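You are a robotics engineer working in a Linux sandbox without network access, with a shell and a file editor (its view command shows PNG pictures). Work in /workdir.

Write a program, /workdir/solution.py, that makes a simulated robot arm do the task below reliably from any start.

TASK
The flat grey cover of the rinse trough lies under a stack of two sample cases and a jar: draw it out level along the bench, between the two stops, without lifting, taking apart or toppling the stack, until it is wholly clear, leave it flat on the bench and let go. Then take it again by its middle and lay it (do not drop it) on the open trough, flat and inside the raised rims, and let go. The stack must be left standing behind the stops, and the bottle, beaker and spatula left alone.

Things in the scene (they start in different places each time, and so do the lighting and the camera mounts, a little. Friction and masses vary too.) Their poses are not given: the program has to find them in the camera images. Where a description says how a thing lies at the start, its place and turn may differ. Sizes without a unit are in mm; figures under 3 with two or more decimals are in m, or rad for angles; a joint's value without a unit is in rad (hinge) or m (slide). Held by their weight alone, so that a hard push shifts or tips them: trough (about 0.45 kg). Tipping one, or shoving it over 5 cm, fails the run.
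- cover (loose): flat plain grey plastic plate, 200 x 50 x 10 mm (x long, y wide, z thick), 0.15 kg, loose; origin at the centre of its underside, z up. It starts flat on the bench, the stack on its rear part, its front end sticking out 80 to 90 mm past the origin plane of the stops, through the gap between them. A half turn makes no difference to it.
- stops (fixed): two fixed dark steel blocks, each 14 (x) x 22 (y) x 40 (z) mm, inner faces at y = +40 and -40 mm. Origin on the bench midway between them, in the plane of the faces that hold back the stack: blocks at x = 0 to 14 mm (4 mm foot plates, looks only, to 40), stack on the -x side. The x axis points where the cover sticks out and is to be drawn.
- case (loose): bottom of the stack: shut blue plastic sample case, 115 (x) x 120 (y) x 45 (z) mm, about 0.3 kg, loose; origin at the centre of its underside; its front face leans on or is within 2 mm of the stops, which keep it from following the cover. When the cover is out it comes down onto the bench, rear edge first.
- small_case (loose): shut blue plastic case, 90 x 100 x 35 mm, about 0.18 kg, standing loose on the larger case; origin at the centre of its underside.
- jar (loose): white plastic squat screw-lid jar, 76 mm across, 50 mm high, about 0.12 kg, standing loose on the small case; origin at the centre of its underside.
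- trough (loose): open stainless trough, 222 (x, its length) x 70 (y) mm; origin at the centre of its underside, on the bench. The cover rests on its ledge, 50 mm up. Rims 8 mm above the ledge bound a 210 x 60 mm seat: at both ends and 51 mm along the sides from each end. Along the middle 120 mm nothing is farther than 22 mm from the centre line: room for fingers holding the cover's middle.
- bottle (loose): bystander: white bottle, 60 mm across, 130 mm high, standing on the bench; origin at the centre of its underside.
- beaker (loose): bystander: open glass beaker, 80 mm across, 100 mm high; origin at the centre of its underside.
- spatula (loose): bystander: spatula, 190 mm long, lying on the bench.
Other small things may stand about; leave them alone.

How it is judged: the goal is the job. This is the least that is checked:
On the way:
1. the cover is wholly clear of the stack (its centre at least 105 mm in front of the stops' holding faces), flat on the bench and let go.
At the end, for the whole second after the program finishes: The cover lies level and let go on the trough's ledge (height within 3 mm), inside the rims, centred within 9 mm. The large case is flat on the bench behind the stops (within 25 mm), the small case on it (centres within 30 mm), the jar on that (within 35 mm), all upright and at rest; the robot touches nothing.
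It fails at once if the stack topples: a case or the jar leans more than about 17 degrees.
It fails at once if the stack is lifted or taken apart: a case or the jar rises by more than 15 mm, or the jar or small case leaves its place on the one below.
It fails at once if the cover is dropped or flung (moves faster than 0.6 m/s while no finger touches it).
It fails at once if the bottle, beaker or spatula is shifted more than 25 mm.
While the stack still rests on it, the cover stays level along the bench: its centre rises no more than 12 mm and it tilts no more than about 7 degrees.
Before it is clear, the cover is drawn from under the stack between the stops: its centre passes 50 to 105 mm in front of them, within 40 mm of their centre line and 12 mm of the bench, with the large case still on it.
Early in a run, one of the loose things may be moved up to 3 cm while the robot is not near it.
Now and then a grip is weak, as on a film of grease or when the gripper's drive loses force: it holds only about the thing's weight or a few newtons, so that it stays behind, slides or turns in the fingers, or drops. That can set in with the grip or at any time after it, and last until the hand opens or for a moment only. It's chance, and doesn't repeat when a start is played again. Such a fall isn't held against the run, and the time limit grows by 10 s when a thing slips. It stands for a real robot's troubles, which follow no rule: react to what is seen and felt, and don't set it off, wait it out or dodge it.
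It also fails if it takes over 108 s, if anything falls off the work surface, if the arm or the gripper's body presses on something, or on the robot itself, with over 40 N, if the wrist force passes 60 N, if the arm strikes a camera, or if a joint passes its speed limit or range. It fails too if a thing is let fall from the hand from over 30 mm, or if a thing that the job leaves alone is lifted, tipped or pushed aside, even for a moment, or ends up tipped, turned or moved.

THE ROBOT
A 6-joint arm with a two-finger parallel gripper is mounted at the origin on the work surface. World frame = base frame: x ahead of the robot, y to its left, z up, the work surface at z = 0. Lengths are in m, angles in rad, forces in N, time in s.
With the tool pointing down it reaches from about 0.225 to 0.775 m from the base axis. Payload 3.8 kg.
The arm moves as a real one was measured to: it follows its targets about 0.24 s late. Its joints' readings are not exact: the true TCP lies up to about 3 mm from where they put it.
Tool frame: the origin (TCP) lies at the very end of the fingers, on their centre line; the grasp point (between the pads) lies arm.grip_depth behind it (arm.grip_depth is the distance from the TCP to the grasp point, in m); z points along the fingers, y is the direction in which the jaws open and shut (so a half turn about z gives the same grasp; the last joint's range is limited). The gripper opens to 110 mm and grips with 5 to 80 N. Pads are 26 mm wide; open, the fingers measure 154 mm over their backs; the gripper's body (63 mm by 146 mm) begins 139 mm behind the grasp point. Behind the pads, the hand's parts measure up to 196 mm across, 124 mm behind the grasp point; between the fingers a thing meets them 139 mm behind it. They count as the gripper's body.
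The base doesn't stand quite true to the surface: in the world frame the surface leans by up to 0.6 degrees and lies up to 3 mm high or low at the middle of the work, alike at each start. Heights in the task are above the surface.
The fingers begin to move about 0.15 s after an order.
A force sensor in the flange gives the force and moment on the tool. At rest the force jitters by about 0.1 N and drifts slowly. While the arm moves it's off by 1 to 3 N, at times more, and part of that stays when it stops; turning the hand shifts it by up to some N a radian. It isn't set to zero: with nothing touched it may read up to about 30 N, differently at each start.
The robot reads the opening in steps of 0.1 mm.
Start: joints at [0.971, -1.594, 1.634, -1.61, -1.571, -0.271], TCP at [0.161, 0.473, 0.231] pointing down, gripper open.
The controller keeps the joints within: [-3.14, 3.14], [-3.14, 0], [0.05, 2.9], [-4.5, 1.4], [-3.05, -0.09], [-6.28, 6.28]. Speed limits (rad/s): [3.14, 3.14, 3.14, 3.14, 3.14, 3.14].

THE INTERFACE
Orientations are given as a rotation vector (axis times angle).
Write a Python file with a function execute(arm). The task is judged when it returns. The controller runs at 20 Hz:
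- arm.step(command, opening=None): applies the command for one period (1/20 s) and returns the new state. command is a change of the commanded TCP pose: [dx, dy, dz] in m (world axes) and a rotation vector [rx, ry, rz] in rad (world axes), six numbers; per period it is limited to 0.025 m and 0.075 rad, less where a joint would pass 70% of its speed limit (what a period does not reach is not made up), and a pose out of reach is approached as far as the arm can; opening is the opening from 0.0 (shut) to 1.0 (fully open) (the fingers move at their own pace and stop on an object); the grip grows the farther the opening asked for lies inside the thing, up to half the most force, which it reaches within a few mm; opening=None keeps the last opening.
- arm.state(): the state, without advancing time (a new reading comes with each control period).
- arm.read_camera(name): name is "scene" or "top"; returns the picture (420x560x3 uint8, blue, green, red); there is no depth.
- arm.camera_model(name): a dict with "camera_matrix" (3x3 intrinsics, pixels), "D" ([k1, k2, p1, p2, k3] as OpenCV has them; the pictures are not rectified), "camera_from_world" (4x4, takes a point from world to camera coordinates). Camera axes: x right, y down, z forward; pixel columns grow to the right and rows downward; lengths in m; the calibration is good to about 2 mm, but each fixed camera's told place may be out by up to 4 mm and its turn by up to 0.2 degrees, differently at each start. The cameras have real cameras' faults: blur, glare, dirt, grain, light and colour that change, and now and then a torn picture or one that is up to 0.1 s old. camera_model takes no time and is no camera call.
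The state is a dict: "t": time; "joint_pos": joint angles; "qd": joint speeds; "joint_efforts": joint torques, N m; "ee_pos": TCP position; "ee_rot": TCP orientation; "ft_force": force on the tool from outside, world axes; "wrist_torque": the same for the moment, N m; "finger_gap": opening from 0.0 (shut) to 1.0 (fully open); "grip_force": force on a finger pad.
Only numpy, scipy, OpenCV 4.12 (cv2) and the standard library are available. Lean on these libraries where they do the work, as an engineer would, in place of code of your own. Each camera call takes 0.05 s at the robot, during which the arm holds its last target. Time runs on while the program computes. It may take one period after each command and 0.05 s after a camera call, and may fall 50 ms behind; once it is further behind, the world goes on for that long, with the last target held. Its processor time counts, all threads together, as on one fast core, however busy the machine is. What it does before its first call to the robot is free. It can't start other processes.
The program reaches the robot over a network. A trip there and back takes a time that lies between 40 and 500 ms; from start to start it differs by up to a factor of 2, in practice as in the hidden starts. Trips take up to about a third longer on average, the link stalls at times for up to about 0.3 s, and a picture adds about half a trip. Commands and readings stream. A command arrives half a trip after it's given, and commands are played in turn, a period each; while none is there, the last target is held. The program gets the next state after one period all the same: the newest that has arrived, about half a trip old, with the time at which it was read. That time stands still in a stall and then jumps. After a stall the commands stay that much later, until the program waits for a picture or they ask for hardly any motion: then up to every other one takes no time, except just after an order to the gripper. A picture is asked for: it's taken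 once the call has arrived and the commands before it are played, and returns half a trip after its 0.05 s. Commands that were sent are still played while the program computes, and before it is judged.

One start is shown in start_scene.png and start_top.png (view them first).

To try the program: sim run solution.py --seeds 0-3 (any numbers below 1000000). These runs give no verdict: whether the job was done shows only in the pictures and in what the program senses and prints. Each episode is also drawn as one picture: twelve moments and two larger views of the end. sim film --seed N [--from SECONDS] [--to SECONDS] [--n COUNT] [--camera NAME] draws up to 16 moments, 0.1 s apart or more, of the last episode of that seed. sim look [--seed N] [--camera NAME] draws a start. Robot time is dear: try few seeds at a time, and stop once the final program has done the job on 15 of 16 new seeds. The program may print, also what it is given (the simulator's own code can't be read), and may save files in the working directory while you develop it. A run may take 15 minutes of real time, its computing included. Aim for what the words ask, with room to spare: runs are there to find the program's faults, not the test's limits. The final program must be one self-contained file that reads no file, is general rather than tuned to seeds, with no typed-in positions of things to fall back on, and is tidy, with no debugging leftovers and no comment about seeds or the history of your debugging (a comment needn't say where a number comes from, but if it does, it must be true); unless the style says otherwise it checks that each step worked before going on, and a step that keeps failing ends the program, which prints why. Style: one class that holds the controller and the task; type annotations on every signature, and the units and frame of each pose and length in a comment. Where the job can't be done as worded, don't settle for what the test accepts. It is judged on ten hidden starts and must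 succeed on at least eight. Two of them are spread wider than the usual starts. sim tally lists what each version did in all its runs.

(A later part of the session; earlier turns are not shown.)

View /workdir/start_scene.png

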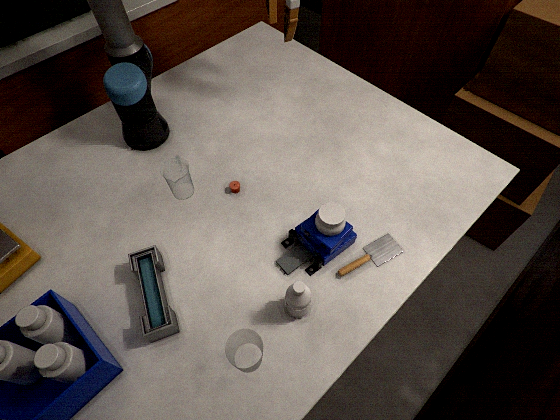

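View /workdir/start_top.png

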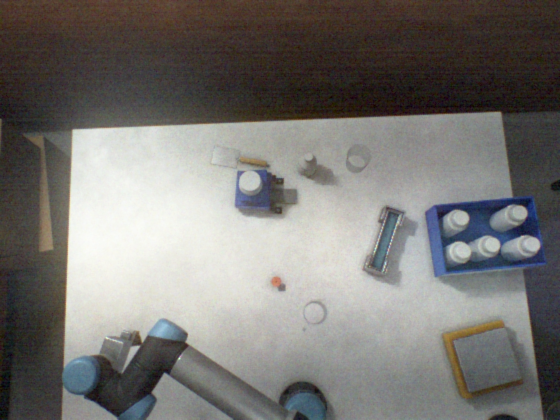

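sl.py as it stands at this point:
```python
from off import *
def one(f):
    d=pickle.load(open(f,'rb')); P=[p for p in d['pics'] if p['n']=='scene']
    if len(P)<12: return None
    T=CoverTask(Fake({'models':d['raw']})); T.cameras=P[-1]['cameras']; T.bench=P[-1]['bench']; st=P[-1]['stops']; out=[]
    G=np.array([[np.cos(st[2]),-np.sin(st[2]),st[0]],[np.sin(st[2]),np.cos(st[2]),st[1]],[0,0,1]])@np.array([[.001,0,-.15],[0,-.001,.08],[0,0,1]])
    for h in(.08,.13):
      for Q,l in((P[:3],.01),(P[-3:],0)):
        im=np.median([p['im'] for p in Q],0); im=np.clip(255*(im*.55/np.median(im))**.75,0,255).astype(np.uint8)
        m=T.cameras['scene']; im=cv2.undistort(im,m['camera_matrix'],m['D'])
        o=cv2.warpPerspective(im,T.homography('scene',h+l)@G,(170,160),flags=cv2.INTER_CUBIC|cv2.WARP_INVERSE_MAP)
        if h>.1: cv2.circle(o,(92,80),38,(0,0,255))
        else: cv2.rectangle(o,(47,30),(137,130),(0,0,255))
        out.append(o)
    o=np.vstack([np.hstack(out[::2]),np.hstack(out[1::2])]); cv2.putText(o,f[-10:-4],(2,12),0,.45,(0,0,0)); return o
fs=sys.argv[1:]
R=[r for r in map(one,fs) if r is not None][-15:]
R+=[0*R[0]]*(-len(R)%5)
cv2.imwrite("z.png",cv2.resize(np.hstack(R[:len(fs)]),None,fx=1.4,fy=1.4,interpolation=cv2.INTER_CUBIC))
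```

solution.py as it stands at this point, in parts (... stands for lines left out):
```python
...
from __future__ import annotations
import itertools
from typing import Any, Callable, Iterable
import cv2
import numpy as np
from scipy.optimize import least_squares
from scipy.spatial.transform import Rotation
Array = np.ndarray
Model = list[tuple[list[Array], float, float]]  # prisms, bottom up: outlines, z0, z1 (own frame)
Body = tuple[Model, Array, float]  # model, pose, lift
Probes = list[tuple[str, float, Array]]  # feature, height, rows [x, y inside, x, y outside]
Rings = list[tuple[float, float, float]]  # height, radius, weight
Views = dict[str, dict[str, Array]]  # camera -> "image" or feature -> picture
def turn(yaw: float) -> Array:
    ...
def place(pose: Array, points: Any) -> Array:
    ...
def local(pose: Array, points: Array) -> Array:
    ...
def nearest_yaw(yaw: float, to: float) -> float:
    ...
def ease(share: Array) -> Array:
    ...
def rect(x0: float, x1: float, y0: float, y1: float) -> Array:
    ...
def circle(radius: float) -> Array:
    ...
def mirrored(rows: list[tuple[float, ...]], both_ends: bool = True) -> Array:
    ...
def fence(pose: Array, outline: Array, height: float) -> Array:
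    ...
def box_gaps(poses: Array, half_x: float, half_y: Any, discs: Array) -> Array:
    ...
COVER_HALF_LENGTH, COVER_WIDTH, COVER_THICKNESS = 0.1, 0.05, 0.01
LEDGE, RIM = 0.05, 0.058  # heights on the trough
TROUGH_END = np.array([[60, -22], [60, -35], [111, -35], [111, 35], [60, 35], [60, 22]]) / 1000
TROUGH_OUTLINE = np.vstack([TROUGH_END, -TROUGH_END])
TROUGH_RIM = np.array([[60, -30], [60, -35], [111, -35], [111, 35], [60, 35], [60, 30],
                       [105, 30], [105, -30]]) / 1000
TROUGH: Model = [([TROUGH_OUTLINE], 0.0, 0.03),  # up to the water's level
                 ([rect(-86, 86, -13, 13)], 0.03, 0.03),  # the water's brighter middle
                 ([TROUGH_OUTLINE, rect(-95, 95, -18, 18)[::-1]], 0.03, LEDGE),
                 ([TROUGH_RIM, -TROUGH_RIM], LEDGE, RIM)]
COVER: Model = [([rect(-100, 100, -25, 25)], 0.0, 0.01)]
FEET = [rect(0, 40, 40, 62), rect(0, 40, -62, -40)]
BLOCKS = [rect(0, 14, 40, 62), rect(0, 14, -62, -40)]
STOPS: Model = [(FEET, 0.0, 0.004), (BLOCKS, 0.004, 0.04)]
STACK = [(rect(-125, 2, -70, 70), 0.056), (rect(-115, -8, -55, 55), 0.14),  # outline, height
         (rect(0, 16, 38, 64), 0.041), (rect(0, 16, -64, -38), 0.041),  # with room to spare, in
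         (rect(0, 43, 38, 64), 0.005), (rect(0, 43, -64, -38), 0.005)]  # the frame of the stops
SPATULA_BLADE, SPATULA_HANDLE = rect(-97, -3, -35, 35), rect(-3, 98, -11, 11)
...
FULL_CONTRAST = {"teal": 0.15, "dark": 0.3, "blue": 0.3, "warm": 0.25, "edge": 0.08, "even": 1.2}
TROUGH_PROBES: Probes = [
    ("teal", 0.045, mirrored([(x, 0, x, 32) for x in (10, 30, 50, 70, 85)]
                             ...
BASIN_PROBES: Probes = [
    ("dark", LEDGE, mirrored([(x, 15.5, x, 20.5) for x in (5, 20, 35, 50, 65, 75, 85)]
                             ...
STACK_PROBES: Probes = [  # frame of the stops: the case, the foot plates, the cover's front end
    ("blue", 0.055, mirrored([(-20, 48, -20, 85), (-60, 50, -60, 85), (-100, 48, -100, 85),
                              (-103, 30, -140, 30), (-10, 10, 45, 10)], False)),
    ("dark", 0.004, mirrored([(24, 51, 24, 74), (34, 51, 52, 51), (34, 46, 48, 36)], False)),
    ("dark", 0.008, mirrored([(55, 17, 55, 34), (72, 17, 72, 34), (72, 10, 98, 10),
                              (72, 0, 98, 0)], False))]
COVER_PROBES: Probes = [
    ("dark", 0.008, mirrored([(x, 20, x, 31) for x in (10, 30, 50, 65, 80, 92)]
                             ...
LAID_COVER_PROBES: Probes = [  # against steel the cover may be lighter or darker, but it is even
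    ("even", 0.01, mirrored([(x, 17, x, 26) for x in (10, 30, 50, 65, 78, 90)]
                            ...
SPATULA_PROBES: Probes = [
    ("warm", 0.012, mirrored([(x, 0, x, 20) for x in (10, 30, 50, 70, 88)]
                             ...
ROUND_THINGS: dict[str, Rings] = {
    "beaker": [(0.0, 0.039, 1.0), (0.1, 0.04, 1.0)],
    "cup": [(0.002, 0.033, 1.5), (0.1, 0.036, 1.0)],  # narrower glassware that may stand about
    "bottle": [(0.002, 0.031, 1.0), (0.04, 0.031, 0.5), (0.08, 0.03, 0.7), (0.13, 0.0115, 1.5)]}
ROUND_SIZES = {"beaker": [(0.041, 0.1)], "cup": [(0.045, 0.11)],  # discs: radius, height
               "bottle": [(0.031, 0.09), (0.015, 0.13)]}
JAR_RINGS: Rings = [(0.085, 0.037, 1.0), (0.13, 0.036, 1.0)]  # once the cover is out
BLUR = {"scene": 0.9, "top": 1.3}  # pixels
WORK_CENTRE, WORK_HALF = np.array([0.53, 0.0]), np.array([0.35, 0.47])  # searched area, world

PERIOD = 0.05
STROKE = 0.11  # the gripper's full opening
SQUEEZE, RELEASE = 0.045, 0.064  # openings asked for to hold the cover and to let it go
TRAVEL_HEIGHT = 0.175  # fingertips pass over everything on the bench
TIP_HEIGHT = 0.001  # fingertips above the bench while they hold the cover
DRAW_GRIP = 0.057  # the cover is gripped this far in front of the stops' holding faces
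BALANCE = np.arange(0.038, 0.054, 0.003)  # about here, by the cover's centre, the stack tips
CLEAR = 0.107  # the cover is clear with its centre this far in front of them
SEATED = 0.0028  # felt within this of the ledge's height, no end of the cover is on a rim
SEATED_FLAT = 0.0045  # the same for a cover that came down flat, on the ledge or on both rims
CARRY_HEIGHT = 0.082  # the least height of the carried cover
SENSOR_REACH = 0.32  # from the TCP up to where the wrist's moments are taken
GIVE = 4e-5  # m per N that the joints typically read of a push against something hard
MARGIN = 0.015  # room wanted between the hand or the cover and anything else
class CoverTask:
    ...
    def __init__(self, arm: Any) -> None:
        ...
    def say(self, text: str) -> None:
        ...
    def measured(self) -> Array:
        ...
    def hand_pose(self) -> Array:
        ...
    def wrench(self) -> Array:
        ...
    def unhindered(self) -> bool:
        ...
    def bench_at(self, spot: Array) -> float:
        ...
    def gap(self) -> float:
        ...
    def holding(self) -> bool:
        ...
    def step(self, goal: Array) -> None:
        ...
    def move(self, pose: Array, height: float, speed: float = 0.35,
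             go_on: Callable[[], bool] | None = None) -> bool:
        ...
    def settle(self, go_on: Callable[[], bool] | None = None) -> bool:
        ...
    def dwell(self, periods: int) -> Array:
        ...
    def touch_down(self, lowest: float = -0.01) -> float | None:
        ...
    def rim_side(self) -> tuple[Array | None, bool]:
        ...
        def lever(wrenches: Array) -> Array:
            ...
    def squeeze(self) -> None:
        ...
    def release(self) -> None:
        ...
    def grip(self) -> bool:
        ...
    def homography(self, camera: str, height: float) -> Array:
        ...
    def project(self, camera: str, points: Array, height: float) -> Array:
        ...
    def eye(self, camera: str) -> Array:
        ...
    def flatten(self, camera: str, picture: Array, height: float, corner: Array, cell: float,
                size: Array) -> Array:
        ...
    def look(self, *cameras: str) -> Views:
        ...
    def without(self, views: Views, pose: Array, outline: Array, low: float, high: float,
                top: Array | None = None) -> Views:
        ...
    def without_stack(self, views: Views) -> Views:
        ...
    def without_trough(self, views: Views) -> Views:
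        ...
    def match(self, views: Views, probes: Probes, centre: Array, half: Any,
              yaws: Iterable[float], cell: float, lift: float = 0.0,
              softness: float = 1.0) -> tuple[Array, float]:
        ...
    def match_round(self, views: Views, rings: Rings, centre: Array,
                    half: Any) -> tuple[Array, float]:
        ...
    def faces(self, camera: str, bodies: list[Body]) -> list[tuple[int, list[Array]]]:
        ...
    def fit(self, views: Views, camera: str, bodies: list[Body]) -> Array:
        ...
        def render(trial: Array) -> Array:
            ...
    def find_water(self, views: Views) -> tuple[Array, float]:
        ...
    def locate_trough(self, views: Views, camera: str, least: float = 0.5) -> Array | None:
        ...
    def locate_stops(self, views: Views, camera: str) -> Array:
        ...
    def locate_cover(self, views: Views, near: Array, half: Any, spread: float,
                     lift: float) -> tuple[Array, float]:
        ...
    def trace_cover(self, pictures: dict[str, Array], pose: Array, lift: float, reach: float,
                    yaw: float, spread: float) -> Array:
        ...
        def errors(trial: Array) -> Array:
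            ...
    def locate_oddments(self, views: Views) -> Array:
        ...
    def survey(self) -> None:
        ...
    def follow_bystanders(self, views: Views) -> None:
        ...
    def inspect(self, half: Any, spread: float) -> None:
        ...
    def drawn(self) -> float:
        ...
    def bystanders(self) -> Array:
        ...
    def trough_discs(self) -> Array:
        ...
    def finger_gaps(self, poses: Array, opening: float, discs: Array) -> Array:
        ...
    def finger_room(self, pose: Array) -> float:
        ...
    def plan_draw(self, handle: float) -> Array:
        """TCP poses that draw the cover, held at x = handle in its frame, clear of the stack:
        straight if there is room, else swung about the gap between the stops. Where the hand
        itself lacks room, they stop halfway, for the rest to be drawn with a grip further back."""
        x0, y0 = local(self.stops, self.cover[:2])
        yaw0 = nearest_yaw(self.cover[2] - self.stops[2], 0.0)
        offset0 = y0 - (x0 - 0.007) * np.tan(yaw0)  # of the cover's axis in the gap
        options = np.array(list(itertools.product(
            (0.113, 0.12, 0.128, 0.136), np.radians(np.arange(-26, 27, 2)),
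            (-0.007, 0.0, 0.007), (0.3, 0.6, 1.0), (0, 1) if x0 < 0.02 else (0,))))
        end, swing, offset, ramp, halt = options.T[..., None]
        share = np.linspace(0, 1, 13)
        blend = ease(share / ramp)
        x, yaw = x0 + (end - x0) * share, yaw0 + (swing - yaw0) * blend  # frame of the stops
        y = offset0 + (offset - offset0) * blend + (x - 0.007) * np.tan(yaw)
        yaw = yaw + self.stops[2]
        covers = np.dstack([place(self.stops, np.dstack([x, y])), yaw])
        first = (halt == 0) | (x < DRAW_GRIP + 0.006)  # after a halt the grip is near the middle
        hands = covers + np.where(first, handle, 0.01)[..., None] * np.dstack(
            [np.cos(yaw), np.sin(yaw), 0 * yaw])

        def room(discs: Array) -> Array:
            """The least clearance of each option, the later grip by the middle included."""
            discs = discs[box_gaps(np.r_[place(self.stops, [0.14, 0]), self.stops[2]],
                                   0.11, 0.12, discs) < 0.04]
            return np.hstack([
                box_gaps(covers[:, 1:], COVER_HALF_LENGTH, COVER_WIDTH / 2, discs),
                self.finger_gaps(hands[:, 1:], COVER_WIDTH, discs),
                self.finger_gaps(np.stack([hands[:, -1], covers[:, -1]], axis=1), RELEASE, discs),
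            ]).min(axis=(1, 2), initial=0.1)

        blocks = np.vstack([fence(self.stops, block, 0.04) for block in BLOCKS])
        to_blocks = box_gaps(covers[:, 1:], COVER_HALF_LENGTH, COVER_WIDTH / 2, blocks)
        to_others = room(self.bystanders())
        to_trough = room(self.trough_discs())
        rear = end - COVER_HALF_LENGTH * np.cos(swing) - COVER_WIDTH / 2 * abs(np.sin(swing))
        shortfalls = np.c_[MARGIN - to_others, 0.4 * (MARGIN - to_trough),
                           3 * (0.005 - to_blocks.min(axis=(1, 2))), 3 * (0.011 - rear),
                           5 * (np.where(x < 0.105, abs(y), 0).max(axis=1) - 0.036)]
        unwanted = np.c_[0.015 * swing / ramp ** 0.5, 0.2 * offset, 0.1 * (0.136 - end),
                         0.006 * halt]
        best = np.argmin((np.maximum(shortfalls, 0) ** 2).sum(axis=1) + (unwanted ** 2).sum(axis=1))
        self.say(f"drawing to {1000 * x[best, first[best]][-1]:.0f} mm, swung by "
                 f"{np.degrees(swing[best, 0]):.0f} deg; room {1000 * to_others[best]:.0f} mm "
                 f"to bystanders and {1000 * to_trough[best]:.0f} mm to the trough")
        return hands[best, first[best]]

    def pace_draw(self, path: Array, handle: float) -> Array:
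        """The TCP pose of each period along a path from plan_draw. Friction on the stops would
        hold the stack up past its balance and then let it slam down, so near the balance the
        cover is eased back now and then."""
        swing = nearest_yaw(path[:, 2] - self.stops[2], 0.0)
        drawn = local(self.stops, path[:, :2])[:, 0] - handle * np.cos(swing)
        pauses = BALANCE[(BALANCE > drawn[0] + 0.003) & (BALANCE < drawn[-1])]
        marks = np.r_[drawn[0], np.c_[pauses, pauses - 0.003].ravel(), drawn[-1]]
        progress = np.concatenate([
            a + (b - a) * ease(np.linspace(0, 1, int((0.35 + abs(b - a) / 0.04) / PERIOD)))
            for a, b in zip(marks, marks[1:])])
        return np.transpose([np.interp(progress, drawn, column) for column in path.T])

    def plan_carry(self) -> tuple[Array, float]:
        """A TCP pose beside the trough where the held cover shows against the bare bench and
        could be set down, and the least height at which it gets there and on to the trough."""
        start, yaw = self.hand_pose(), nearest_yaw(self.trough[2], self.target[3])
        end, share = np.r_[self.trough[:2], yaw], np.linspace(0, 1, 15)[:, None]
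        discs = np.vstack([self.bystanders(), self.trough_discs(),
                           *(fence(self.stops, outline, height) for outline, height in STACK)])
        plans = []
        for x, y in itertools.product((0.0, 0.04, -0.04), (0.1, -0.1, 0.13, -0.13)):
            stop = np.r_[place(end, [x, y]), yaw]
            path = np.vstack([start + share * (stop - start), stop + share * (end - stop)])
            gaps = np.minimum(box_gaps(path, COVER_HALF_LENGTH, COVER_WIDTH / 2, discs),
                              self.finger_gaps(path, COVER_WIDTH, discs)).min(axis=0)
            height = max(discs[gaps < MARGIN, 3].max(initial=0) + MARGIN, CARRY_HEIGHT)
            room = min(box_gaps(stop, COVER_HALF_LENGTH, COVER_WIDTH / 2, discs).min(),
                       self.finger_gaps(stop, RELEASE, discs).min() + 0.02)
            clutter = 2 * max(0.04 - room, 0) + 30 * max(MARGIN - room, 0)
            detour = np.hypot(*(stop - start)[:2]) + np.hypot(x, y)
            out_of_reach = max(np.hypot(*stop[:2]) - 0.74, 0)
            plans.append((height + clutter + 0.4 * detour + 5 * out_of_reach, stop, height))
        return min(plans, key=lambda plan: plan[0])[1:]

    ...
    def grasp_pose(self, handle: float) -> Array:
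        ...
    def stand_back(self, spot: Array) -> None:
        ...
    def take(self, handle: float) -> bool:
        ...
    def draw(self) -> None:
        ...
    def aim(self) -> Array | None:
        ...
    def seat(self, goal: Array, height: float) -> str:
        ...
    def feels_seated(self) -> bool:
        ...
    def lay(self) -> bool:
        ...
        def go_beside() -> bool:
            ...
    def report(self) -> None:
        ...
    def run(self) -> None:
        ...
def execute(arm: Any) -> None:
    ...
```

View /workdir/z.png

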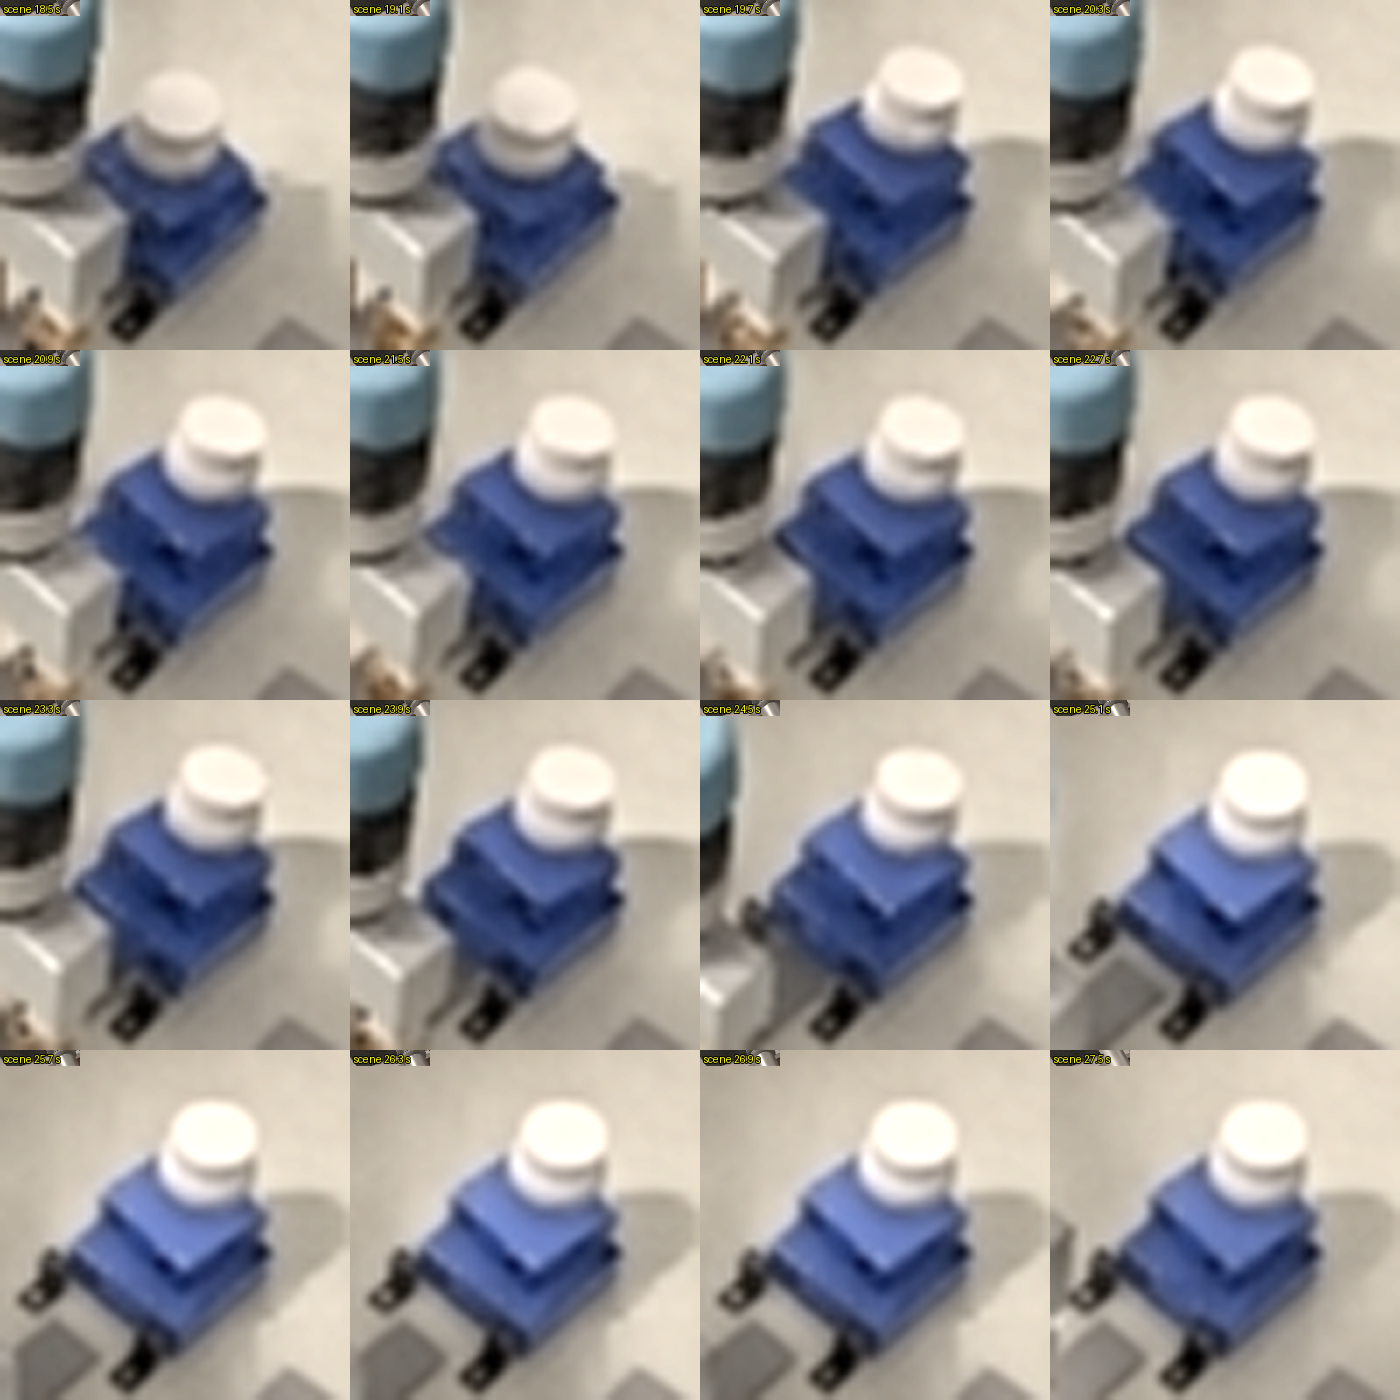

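```bash
cd /workdir && cp solution.py sol_backoff.py && cat > slow.py <<'E'

def pace(self,path,handle):
    swing = nearest_yaw(path[:, 2] - self.stops[2], 0.0)
    drawn = local(self.stops, path[:, :2])[:, 0] - handle * np.cos(swing)
    P=[drawn[0]]
    while P[-1]<drawn[-1]:
        at=P[-1]; v=np.interp(at,[.018,.03,.06,.07],[.04,.004,.004,.04])
        P.append(at+PERIOD*min(v,.004+4*min(at-drawn[0],drawn[-1]-at)))
    return np.transpose([np.interp(P, drawn, column) for column in path.T])
CoverTask.pace_draw=pace
E
cat solution.py slow.py short.py tail.py > dev.py; sim run dev.py --seeds 201,200,148 2>&1 | tail -40; python3 sl.py logs/*249.89.pkl $(ls logs/*.pkl | tail -3)
```

View /workdir/z.png

```text
seed 201: ran (39.71 s, 1.59 s of it while the program computed)
  peaks (forces smoothed over 0.04 s; joint_speed as a share of its limit): {'wrist_N': 15.43, 'joint_speed': 0.27}
  printed:
      3.1 s  stops at [0.592 0.236 4.753], trough at [ 0.489 -0.321  0.   ]
      8.9 s  drawing to 136 mm, swung by 0 deg; room 54 mm to bystanders and 100 mm to the trough
     32.9 s  the cover lies 135 mm in front of the stops
     38.2 s  giving up: short
    /workdir/logs/1799225516.83.pkl bench 0.0011412368361504153
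seed 200: ran (40.12 s, 2.12 s of it while the program computed)
  peaks (forces smoothed over 0.04 s; joint_speed as a share of its limit): {'wrist_N': 17.99, 'joint_speed': 0.24}
  printed:
      3.1 s  stops at [0.48  0.336 4.523], trough at [ 0.434 -0.265  0.37 ]
      8.5 s  drawing to 136 mm, swung by 0 deg; room 30 mm to bystanders and 100 mm to the trough
     33.1 s  the cover lies 136 mm in front of the stops
     38.6 s  giving up: short
    /workdir/logs/1799225516.73.pkl bench -0.0005426999198154659
seed 148: ran (37.77 s, 2.39 s of it while the program computed)
  peaks (forces smoothed over 0.04 s; joint_speed as a share of its limit): {'wrist_N': 14.05, 'joint_speed': 0.28}
  printed:
      2.5 s  stops at [0.662 0.14  4.808], trough at [ 0.558 -0.351 -0.013]
      8.8 s  drawing to 120 mm, swung by -16 deg; room 12 mm to bystanders and 100 mm to the trough
     31.4 s  the cover lies 120 mm in front of the stops
     36.3 s  giving up: short
    /workdir/logs/1799225516.19.pkl bench 0.0022592723719131237
seed 148 drawn, picture: /workdir/pics/film_68_148.png
seed 200 drawn, picture: /workdir/pics/film_68_200.png
seed 201 drawn, picture: /workdir/pics/film_68_201.png
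3 run
```

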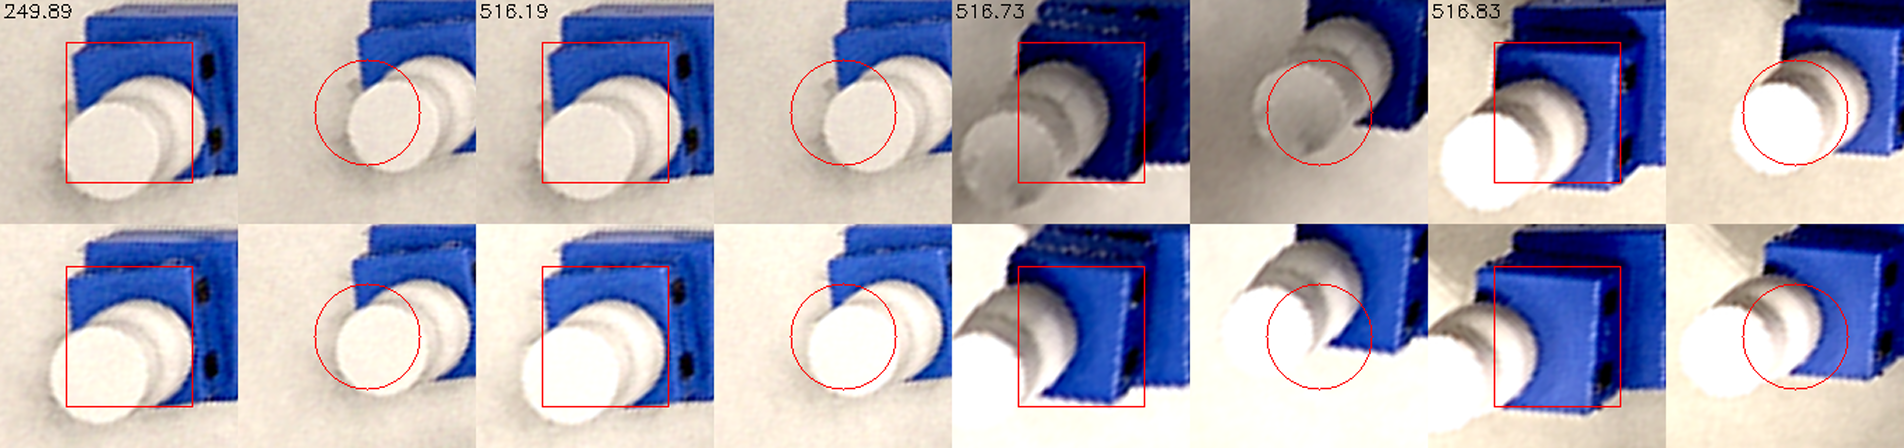

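```bash
cd /workdir && sed 's/np.radians(np.arange(-26, 27, 2)),/np.radians([16]),/; s/(-0.007, 0.0, 0.007), (0.3, 0.6, 1.0)/(0.006,), (0.3,)/' solution.py | cat - slow.py short.py tail.py > dev.py; sim run dev.py --seeds 201,200 2>&1 | grep -v peaks
sed 's/\[.04,.004,.004,.04\]/[.08,.08,.08,.08]/' slow.py | cat solution.py - short.py tail.py > dev2.py; sim run dev2.py --seeds 201 2>&1 | grep -v peaks;  python3 sl.py logs/*516.83.pkl $(ls logs/*.pkl | tail -3)
```

View /workdir/z.png

```text
seed 201: ran (39.88 s, 1.57 s of it while the program computed)
  printed:
      3.1 s  stops at [0.592 0.236 4.753], trough at [ 0.489 -0.321  0.   ]
      8.8 s  drawing to 136 mm, swung by 16 deg; room 39 mm to bystanders and 100 mm to the trough
     32.9 s  the cover lies 135 mm in front of the stops
     38.3 s  giving up: short
    /workdir/logs/1799225590.42.pkl bench 0.001088868226232094
seed 200: ran (39.58 s, 1.81 s of it while the program computed)
  printed:
      3.1 s  stops at [0.48  0.336 4.523], trough at [ 0.434 -0.265  0.37 ]
      8.4 s  drawing to 136 mm, swung by 16 deg; room 52 mm to bystanders and 100 mm to the trough
     32.9 s  the cover lies 135 mm in front of the stops
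     38.0 s  giving up: short
    /workdir/logs/1799225589.90.pkl bench -0.00045631965641233644
seed 200 drawn, picture: /workdir/pics/film_70_200.png
seed 201 drawn, picture: /workdir/pics/film_70_201.png
2 run
seed 201: ran (30.71 s, 1.62 s of it while the program computed)
  printed:
      3.1 s  stops at [0.592 0.236 4.753], trough at [ 0.489 -0.321  0.   ]
      8.8 s  drawing to 136 mm, swung by 0 deg; room 54 mm to bystanders and 100 mm to the trough
     23.8 s  the cover lies 135 mm in front of the stops
     29.2 s  giving up: short
    /workdir/logs/1799225612.25.pkl bench 0.0011384946576691924
seed 201 drawn, picture: /workdir/pics/film_71_201.png
1 run
```

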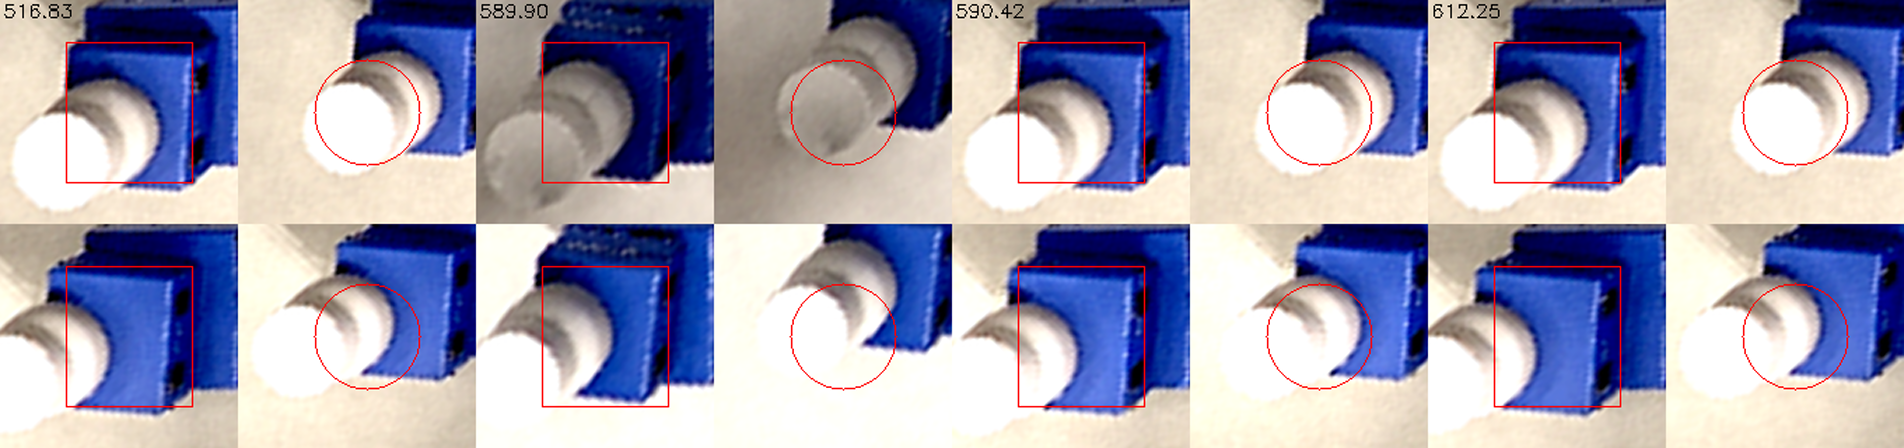

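```bash
cd /workdir && python3 - <<'E'
exec(open('ed.py').read())
rep('''BALANCE = np.arange(0.038, 0.054, 0.003)  # about here, by the cover's centre, the stack tips
''','''BALANCE = 0.043  # the stack tips back with the cover's centre about this far in front of them
''')
between('''        """TCP poses that draw the cover, held at''','''        x0, y0 = local(self.stops''','''        """TCP poses that draw the cover, held at x = handle in its frame, clear of the stack.

        The cover is swung on the bench about the gap between the stops: as needed to keep clear
        of things, and else slightly, since the stack then tips onto a corner, which is a shorter
        fall and shifts the jar less. Where the hand itself lacks room the poses stop halfway, for
        the rest to be drawn with a grip further back."""
''')
rep('(-0.007, 0.0, 0.007), (0.3, 0.6, 1.0)','(-0.006, 0.0, 0.006), (0.3, 0.6, 1.0)')
between('''        unwanted = np.c_[''','''        best = np.argmin((np.maximum''','''        at_balance = yaw0 + (swing - yaw0) * ease((BALANCE - x0) / (end - x0) / ramp)
        unwanted = np.c_[0.016 * (abs(at_balance) - 0.26), 0.2 * (offset - 0.02 * at_balance),
                         0.015 * (swing - at_balance) / ramp ** 0.5, 0.1 * (0.136 - end),
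                         0.006 * halt]
''')
between('''        """The TCP pose of each period along a path''','''    def plan_carry(''','''        """The TCP pose of each period along a path from plan_draw: slow where the stack tips."""
        swing = nearest_yaw(path[:, 2] - self.stops[2], 0.0)
        drawn = local(self.stops, path[:, :2])[:, 0] - handle * np.cos(swing)
        progress = [drawn[0]]
        while (at := progress[-1]) < drawn[-1]:
            speed = np.interp(abs(at - BALANCE), [0.015, 0.026], [0.005, 0.04])
            from_ends = min(at - drawn[0], drawn[-1] - at)
            progress.append(at + PERIOD * min(speed, 0.005 + 4 * from_ends))
        return np.transpose([np.interp(progress, drawn, column) for column in path.T])

''')
save()
E
awk 'length>100{print FILENAME": "FNR}' solution.py; python3 off.py | cut -c1-125
```

```text
0 c179 [80. -0.] -0.3  drawing to 136 mm, swung by -16 deg; room 36 mm to bystanders and 100 mm to the trough op 0.168 h 0.08
1 c179 [82. -1.] -0.3  drawing to 136 mm, swung by -16 deg; room 61 mm to bystanders and 100 mm to the trough op 0.084 h 0.08
2 c179 [87. -3.] -1.7  drawing to 136 mm, swung by -16 deg; room 60 mm to bystanders and 100 mm to the trough op 0.084 h 0.08
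3 c179 [92.  2.] -1.4  drawing to 136 mm, swung by -16 deg; room 54 mm to bystanders and 100 mm to the trough op 0.114 h 0.08
4 c179 [89. -2.] -0.1  drawing to 136 mm, swung by 16 deg; room 42 mm to bystanders and 100 mm to the trough op 0.131 h 0.082
5 c179 [88. -4.] -0.7  drawing to 136 mm, swung by 16 deg; room 85 mm to bystanders and 100 mm to the trough op 0.109 h 0.082
6 c179 [81.  2.] 0.2  drawing to 136 mm, swung by -16 deg; room 58 mm to bystanders and 100 mm to the trough op 0.107 h 0.082
7 c179 [83. -4.] -0.8  drawing to 136 mm, swung by 16 deg; room 81 mm to bystanders and 100 mm to the trough op 0.105 h 0.082
8 c179 [88. -1.] -0.6  drawing to 113 mm, swung by -8 deg; room 17 mm to bystanders and 100 mm to the trough op 0.092 h 0.115
9 c179 [91.  4.] 2.5  drawing to 136 mm, swung by -16 deg; room 14 mm to bystanders and 30 mm to the trough op 0.045 h 0.082 
10 c179 [85. -9.] 0.9  drawing to 120 mm, swung by -16 deg; room 76 mm to bystanders and 14 mm to the trough op 0.129 h 0.082
11 c179 [82.  1.] -0.0  drawing to 136 mm, swung by 16 deg; room 18 mm to bystanders and 100 mm to the trough op 0.066 h 0.08
12 c179 [83. -7.] -1.0  drawing to 136 mm, swung by 16 deg; room 17 mm to bystanders and 100 mm to the trough op 0.161 h 0.08
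13 c179 [79.  1.] -0.1  drawing to 136 mm, swung by -16 deg; room 48 mm to bystanders and 100 mm to the trough op 0.064 h 0.0
14 c179 [86. -0.] 0.9  drawing to 136 mm, swung by -16 deg; room 38 mm to bystanders and 100 mm to the trough op 0.135 h 0.08
15 c179 [87. -4.] -0.3  drawing to 54 mm, swung by -18 deg; room 21 mm to bystanders and 12 mm to the trough op 0.069 h 0.155
16 c179 [87. -4.] 0.6  drawing to 136 mm, swung by -16 deg; room 73 mm to bystanders and 100 mm to the trough op 0.093 h 0.08
17 c179 [90. -1.] 0.4  drawing to 136 mm, swung by 16 deg; room 20 mm to bystanders and 100 mm to the trough op 0.065 h 0.082
18 c179 [85. -2.] 0.6  drawing to 136 mm, swung by 16 deg; room 26 mm to bystanders and 100 mm to the trough op 0.046 h 0.082
19 c179 [85. -2.] -0.5  drawing to 136 mm, swung by 16 deg; room 97 mm to bystanders and 100 mm to the trough op 0.134 h 0.08
20 s106 [92. -5.] -1.0  drawing to 128 mm, swung by -22 deg; room 10 mm to bystanders and 100 mm to the trough op 0.065 h 0.0
21 s112 [80. -3.] -1.2  drawing to 120 mm, swung by 22 deg; room 15 mm to bystanders and 100 mm to the trough op 0.140 h 0.08
22 s116 [83.  2.] 1.3  drawing to 136 mm, swung by 16 deg; room 62 mm to bystanders and 100 mm to the trough op 0.087 h 0.082
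23 s121 [85.  1.] 0.6  drawing to 120 mm, swung by -18 deg; room 6 mm to bystanders and 100 mm to the trough op 0.034 h 0.082
24 s122 [91. -2.] -1.2  drawing to 113 mm, swung by -20 deg; room 53 mm to bystanders and 12 mm to the trough op 0.116 h 0.08
25 s123 [83.  2.] -0.7  drawing to 136 mm, swung by 16 deg; room 73 mm to bystanders and 100 mm to the trough op 0.117 h 0.08
26 s124 [88.  3.] 0.4  drawing to 61 mm, swung by -12 deg; room 5 mm to bystanders and 100 mm to the trough op 0.069 h 0.155 
27 s128 [81.  0.] -0.3  drawing to 136 mm, swung by -16 deg; room 96 mm to bystanders and 100 mm to the trough op 0.116 h 0.0
28 s132 [87.  4.] 0.8  drawing to 136 mm, swung by -16 deg; room 100 mm to bystanders and 100 mm to the trough op 0.119 h 0.0
29 s138 [86.  0.] -1.2  drawing to 113 mm, swung by -8 deg; room 15 mm to bystanders and 100 mm to the trough op 0.110 h 0.08
30 s139 [90. -6.] -0.7  drawing to 62 mm, swung by 0 deg; room 13 mm to bystanders and -1 mm to the trough op 0.046 h 0.155 g
31 s140 [83. -3.] -0.8  drawing to 136 mm, swung by -16 deg; room 34 mm to bystanders and 100 mm to the trough op 0.152 h 0.0
32 s144 [83. -3.] -0.0  drawing to 136 mm, swung by -16 deg; room 53 mm to bystanders and 100 mm to the trough op 0.105 h 0.0
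33 s148 [84.  2.] -0.4  drawing to 136 mm, swung by -18 deg; room 14 mm to bystanders and 100 mm to the trough op 0.039 h 0.0
34 s152 [86.  1.] 0.3  drawing to 136 mm, swung by 16 deg; room 52 mm to bystanders and 24 mm to the trough op 0.075 h 0.082 
35 s156 [84.  1.] 0.1  drawing to 136 mm, swung by 16 deg; room 63 mm to bystanders and 100 mm to the trough op 0.090 h 0.082
```

```bash
cd /workdir && python3 - <<'E'
exec(open('ed.py').read())
rep('(abs(at_balance) - 0.26)','(abs(at_balance) - 0.24)')
rep('''np.c_[MARGIN - to_others, 0.4 * (MARGIN - to_trough),
''','''np.c_[MARGIN - to_others, 0.03 * (0.06 - to_others),
                           0.4 * (MARGIN - to_trough),
''')
save()
E
awk 'length>100{print FILENAME": "FNR}' solution.py; sim run solution.py --seeds 204-207 2>&1
cat > ev.py <<'E'
import cv2,sys,glob,numpy as np,subprocess
# start, end and zoomed end views per seed
R=[]
for s in sys.argv[1:]:
    f=sorted(glob.glob(f'pics/film_*_{s}.png'),key=lambda p:int(p.split('_')[1]))[-1]; im=cv2.imread(f)
    a,b=im[:225,:300],im[450:675,900:]; top,sc=im[675:,:600],im[675:,600:]
    g=[cv2.cvtColor(x,cv2.COLOR_BGR2GRAY).astype(float) for x in(a,b)]; g=[np.clip(x*170/np.median(x[80:160,80:220]),0,255).astype(np.uint8) for x in g]
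    d=cv2.resize(np.dstack([g[1],g[1],g[0]])[55:215,30:240],(590,450),interpolation=cv2.INTER_CUBIC)
    def stack(x,x0,x1,y0,y1):
        x_=x.astype(int); m=((x_[...,0]-x_[...,2]>30)).astype(np.float32); M=np.zeros_like(m); M[y0:y1,x0:x1]=m[y0:y1,x0:x1]
        c=cv2.minMaxLoc(cv2.GaussianBlur(M,(0,0),12))[3]
        return cv2.resize(cv2.getRectSubPix(x,(80,80),c),(450,450),interpolation=cv2.INTER_CUBIC)
    k=170/np.median(sc[150:300,200:400])
    o=np.hstack([d,cv2.convertScaleAbs(cv2.resize(sc[110:430,60:480],(590,450),interpolation=cv2.INTER_CUBIC),alpha=k),cv2.convertScaleAbs(stack(top,100,350,100,400),alpha=k)])
    cv2.putText(o,s,(5,25),0,.8,(0,160,0),2); R.append(o)
cv2.imwrite('z.png',np.vstack(R))
E
python3 ev.py 204 205 206 207
```

View /workdir/z.png

```text
seed 204: ran (50.53 s, 2.71 s of it while the program computed)
  peaks (forces smoothed over 0.04 s; joint_speed as a share of its limit): {'wrist_N': 16.28, 'joint_speed': 0.23}
  printed:
      1.9 s  stops at [0.627 0.262 4.591], trough at [ 0.508 -0.222  0.207]
      7.2 s  drawing to 136 mm, swung by -14 deg; room 55 mm to bystanders and 100 mm to the trough
     28.2 s  the cover lies 136 mm in front of the stops
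     38.3 s  the cover's centre is seen [-4.1  4.9] mm from the hand's
     44.1 s  the cover is borne +1.0 mm from the ledge's height
     47.8 s  the cover lies on the trough, [1. 1.] mm from the trough's centre
     49.1 s  done: the cover is on the ledge, and the stack's jar is at [-91.  -4.] mm from the stops
seed 205: ran (54.96 s, 2.33 s of it while the program computed)
  peaks (forces smoothed over 0.04 s; joint_speed as a share of its limit): {'wrist_N': 19.37, 'joint_speed': 0.48}
  printed:
      2.9 s  stops at [0.503 0.278 4.547], trough at [ 0.376 -0.232  2.96 ]
      8.1 s  drawing to 136 mm, swung by 14 deg; room 61 mm to bystanders and 100 mm to the trough
     30.2 s  the cover lies 135 mm in front of the stops
     41.3 s  the cover's centre is seen [-3.1 -0.1] mm from the hand's
     47.7 s  the cover is borne -0.3 mm from the ledge's height
     51.9 s  the cover lies on the trough, [-1. -1.] mm from the trough's centre
     53.5 s  done: the cover is on the ledge, and the stack's jar is at [-78.   9.] mm from the stops
seed 206: ran (50.93 s, 2.42 s of it while the program computed)
  peaks (forces smoothed over 0.04 s; joint_speed as a share of its limit): {'wrist_N': 13.79, 'joint_speed': 0.33}
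  printed:
      1.9 s  stops at [0.608 0.143 4.593], trough at [ 0.533 -0.177  2.943]
      7.3 s  drawing to 136 mm, swung by -14 deg; room 78 mm to bystanders and 50 mm to the trough
     13.1 s  the grip feels weak (7 N)
     28.9 s  the cover lies 136 mm in front of the stops
     39.2 s  the cover's centre is seen [-0.7  2.1] mm from the hand's
     44.8 s  the cover is borne +1.4 mm from the ledge's height
     48.3 s  the cover lies on the trough, [ 3. -3.] mm from the trough's centre
     49.5 s  done: the cover is on the ledge, and the stack's jar is at [-58.  -3.] mm from the stops
seed 207: ran (50.63 s, 2.37 s of it while the program computed)
  peaks (forces smoothed over 0.04 s; joint_speed as a share of its limit): {'wrist_N': 17.77, 'joint_speed': 0.49}
  printed:
      2.0 s  stops at [0.465 0.309 4.765], trough at [ 0.455 -0.182 -0.022]
      6.6 s  drawing to 136 mm, swung by 14 deg; room 77 mm to bystanders and 100 mm to the trough
     27.9 s  the cover lies 135 mm in front of the stops
     38.1 s  the cover's centre is seen [-5.8 -0.5] mm from the hand's
     44.3 s  the cover is borne -0.4 mm from the ledge's height
     48.0 s  the cover lies on the trough, [ 2. -0.] mm from the trough's centre
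     49.2 s  done: the cover is on the ledge, and the stack's jar is at [-84.  13.] mm from the stops
seed 204 drawn, picture: /workdir/pics/film_75_204.png
seed 205 drawn, picture: /workdir/pics/film_75_205.png
seed 206 drawn, picture: /workdir/pics/film_75_206.png
seed 207 drawn, picture: /workdir/pics/film_75_207.png
4 run
```

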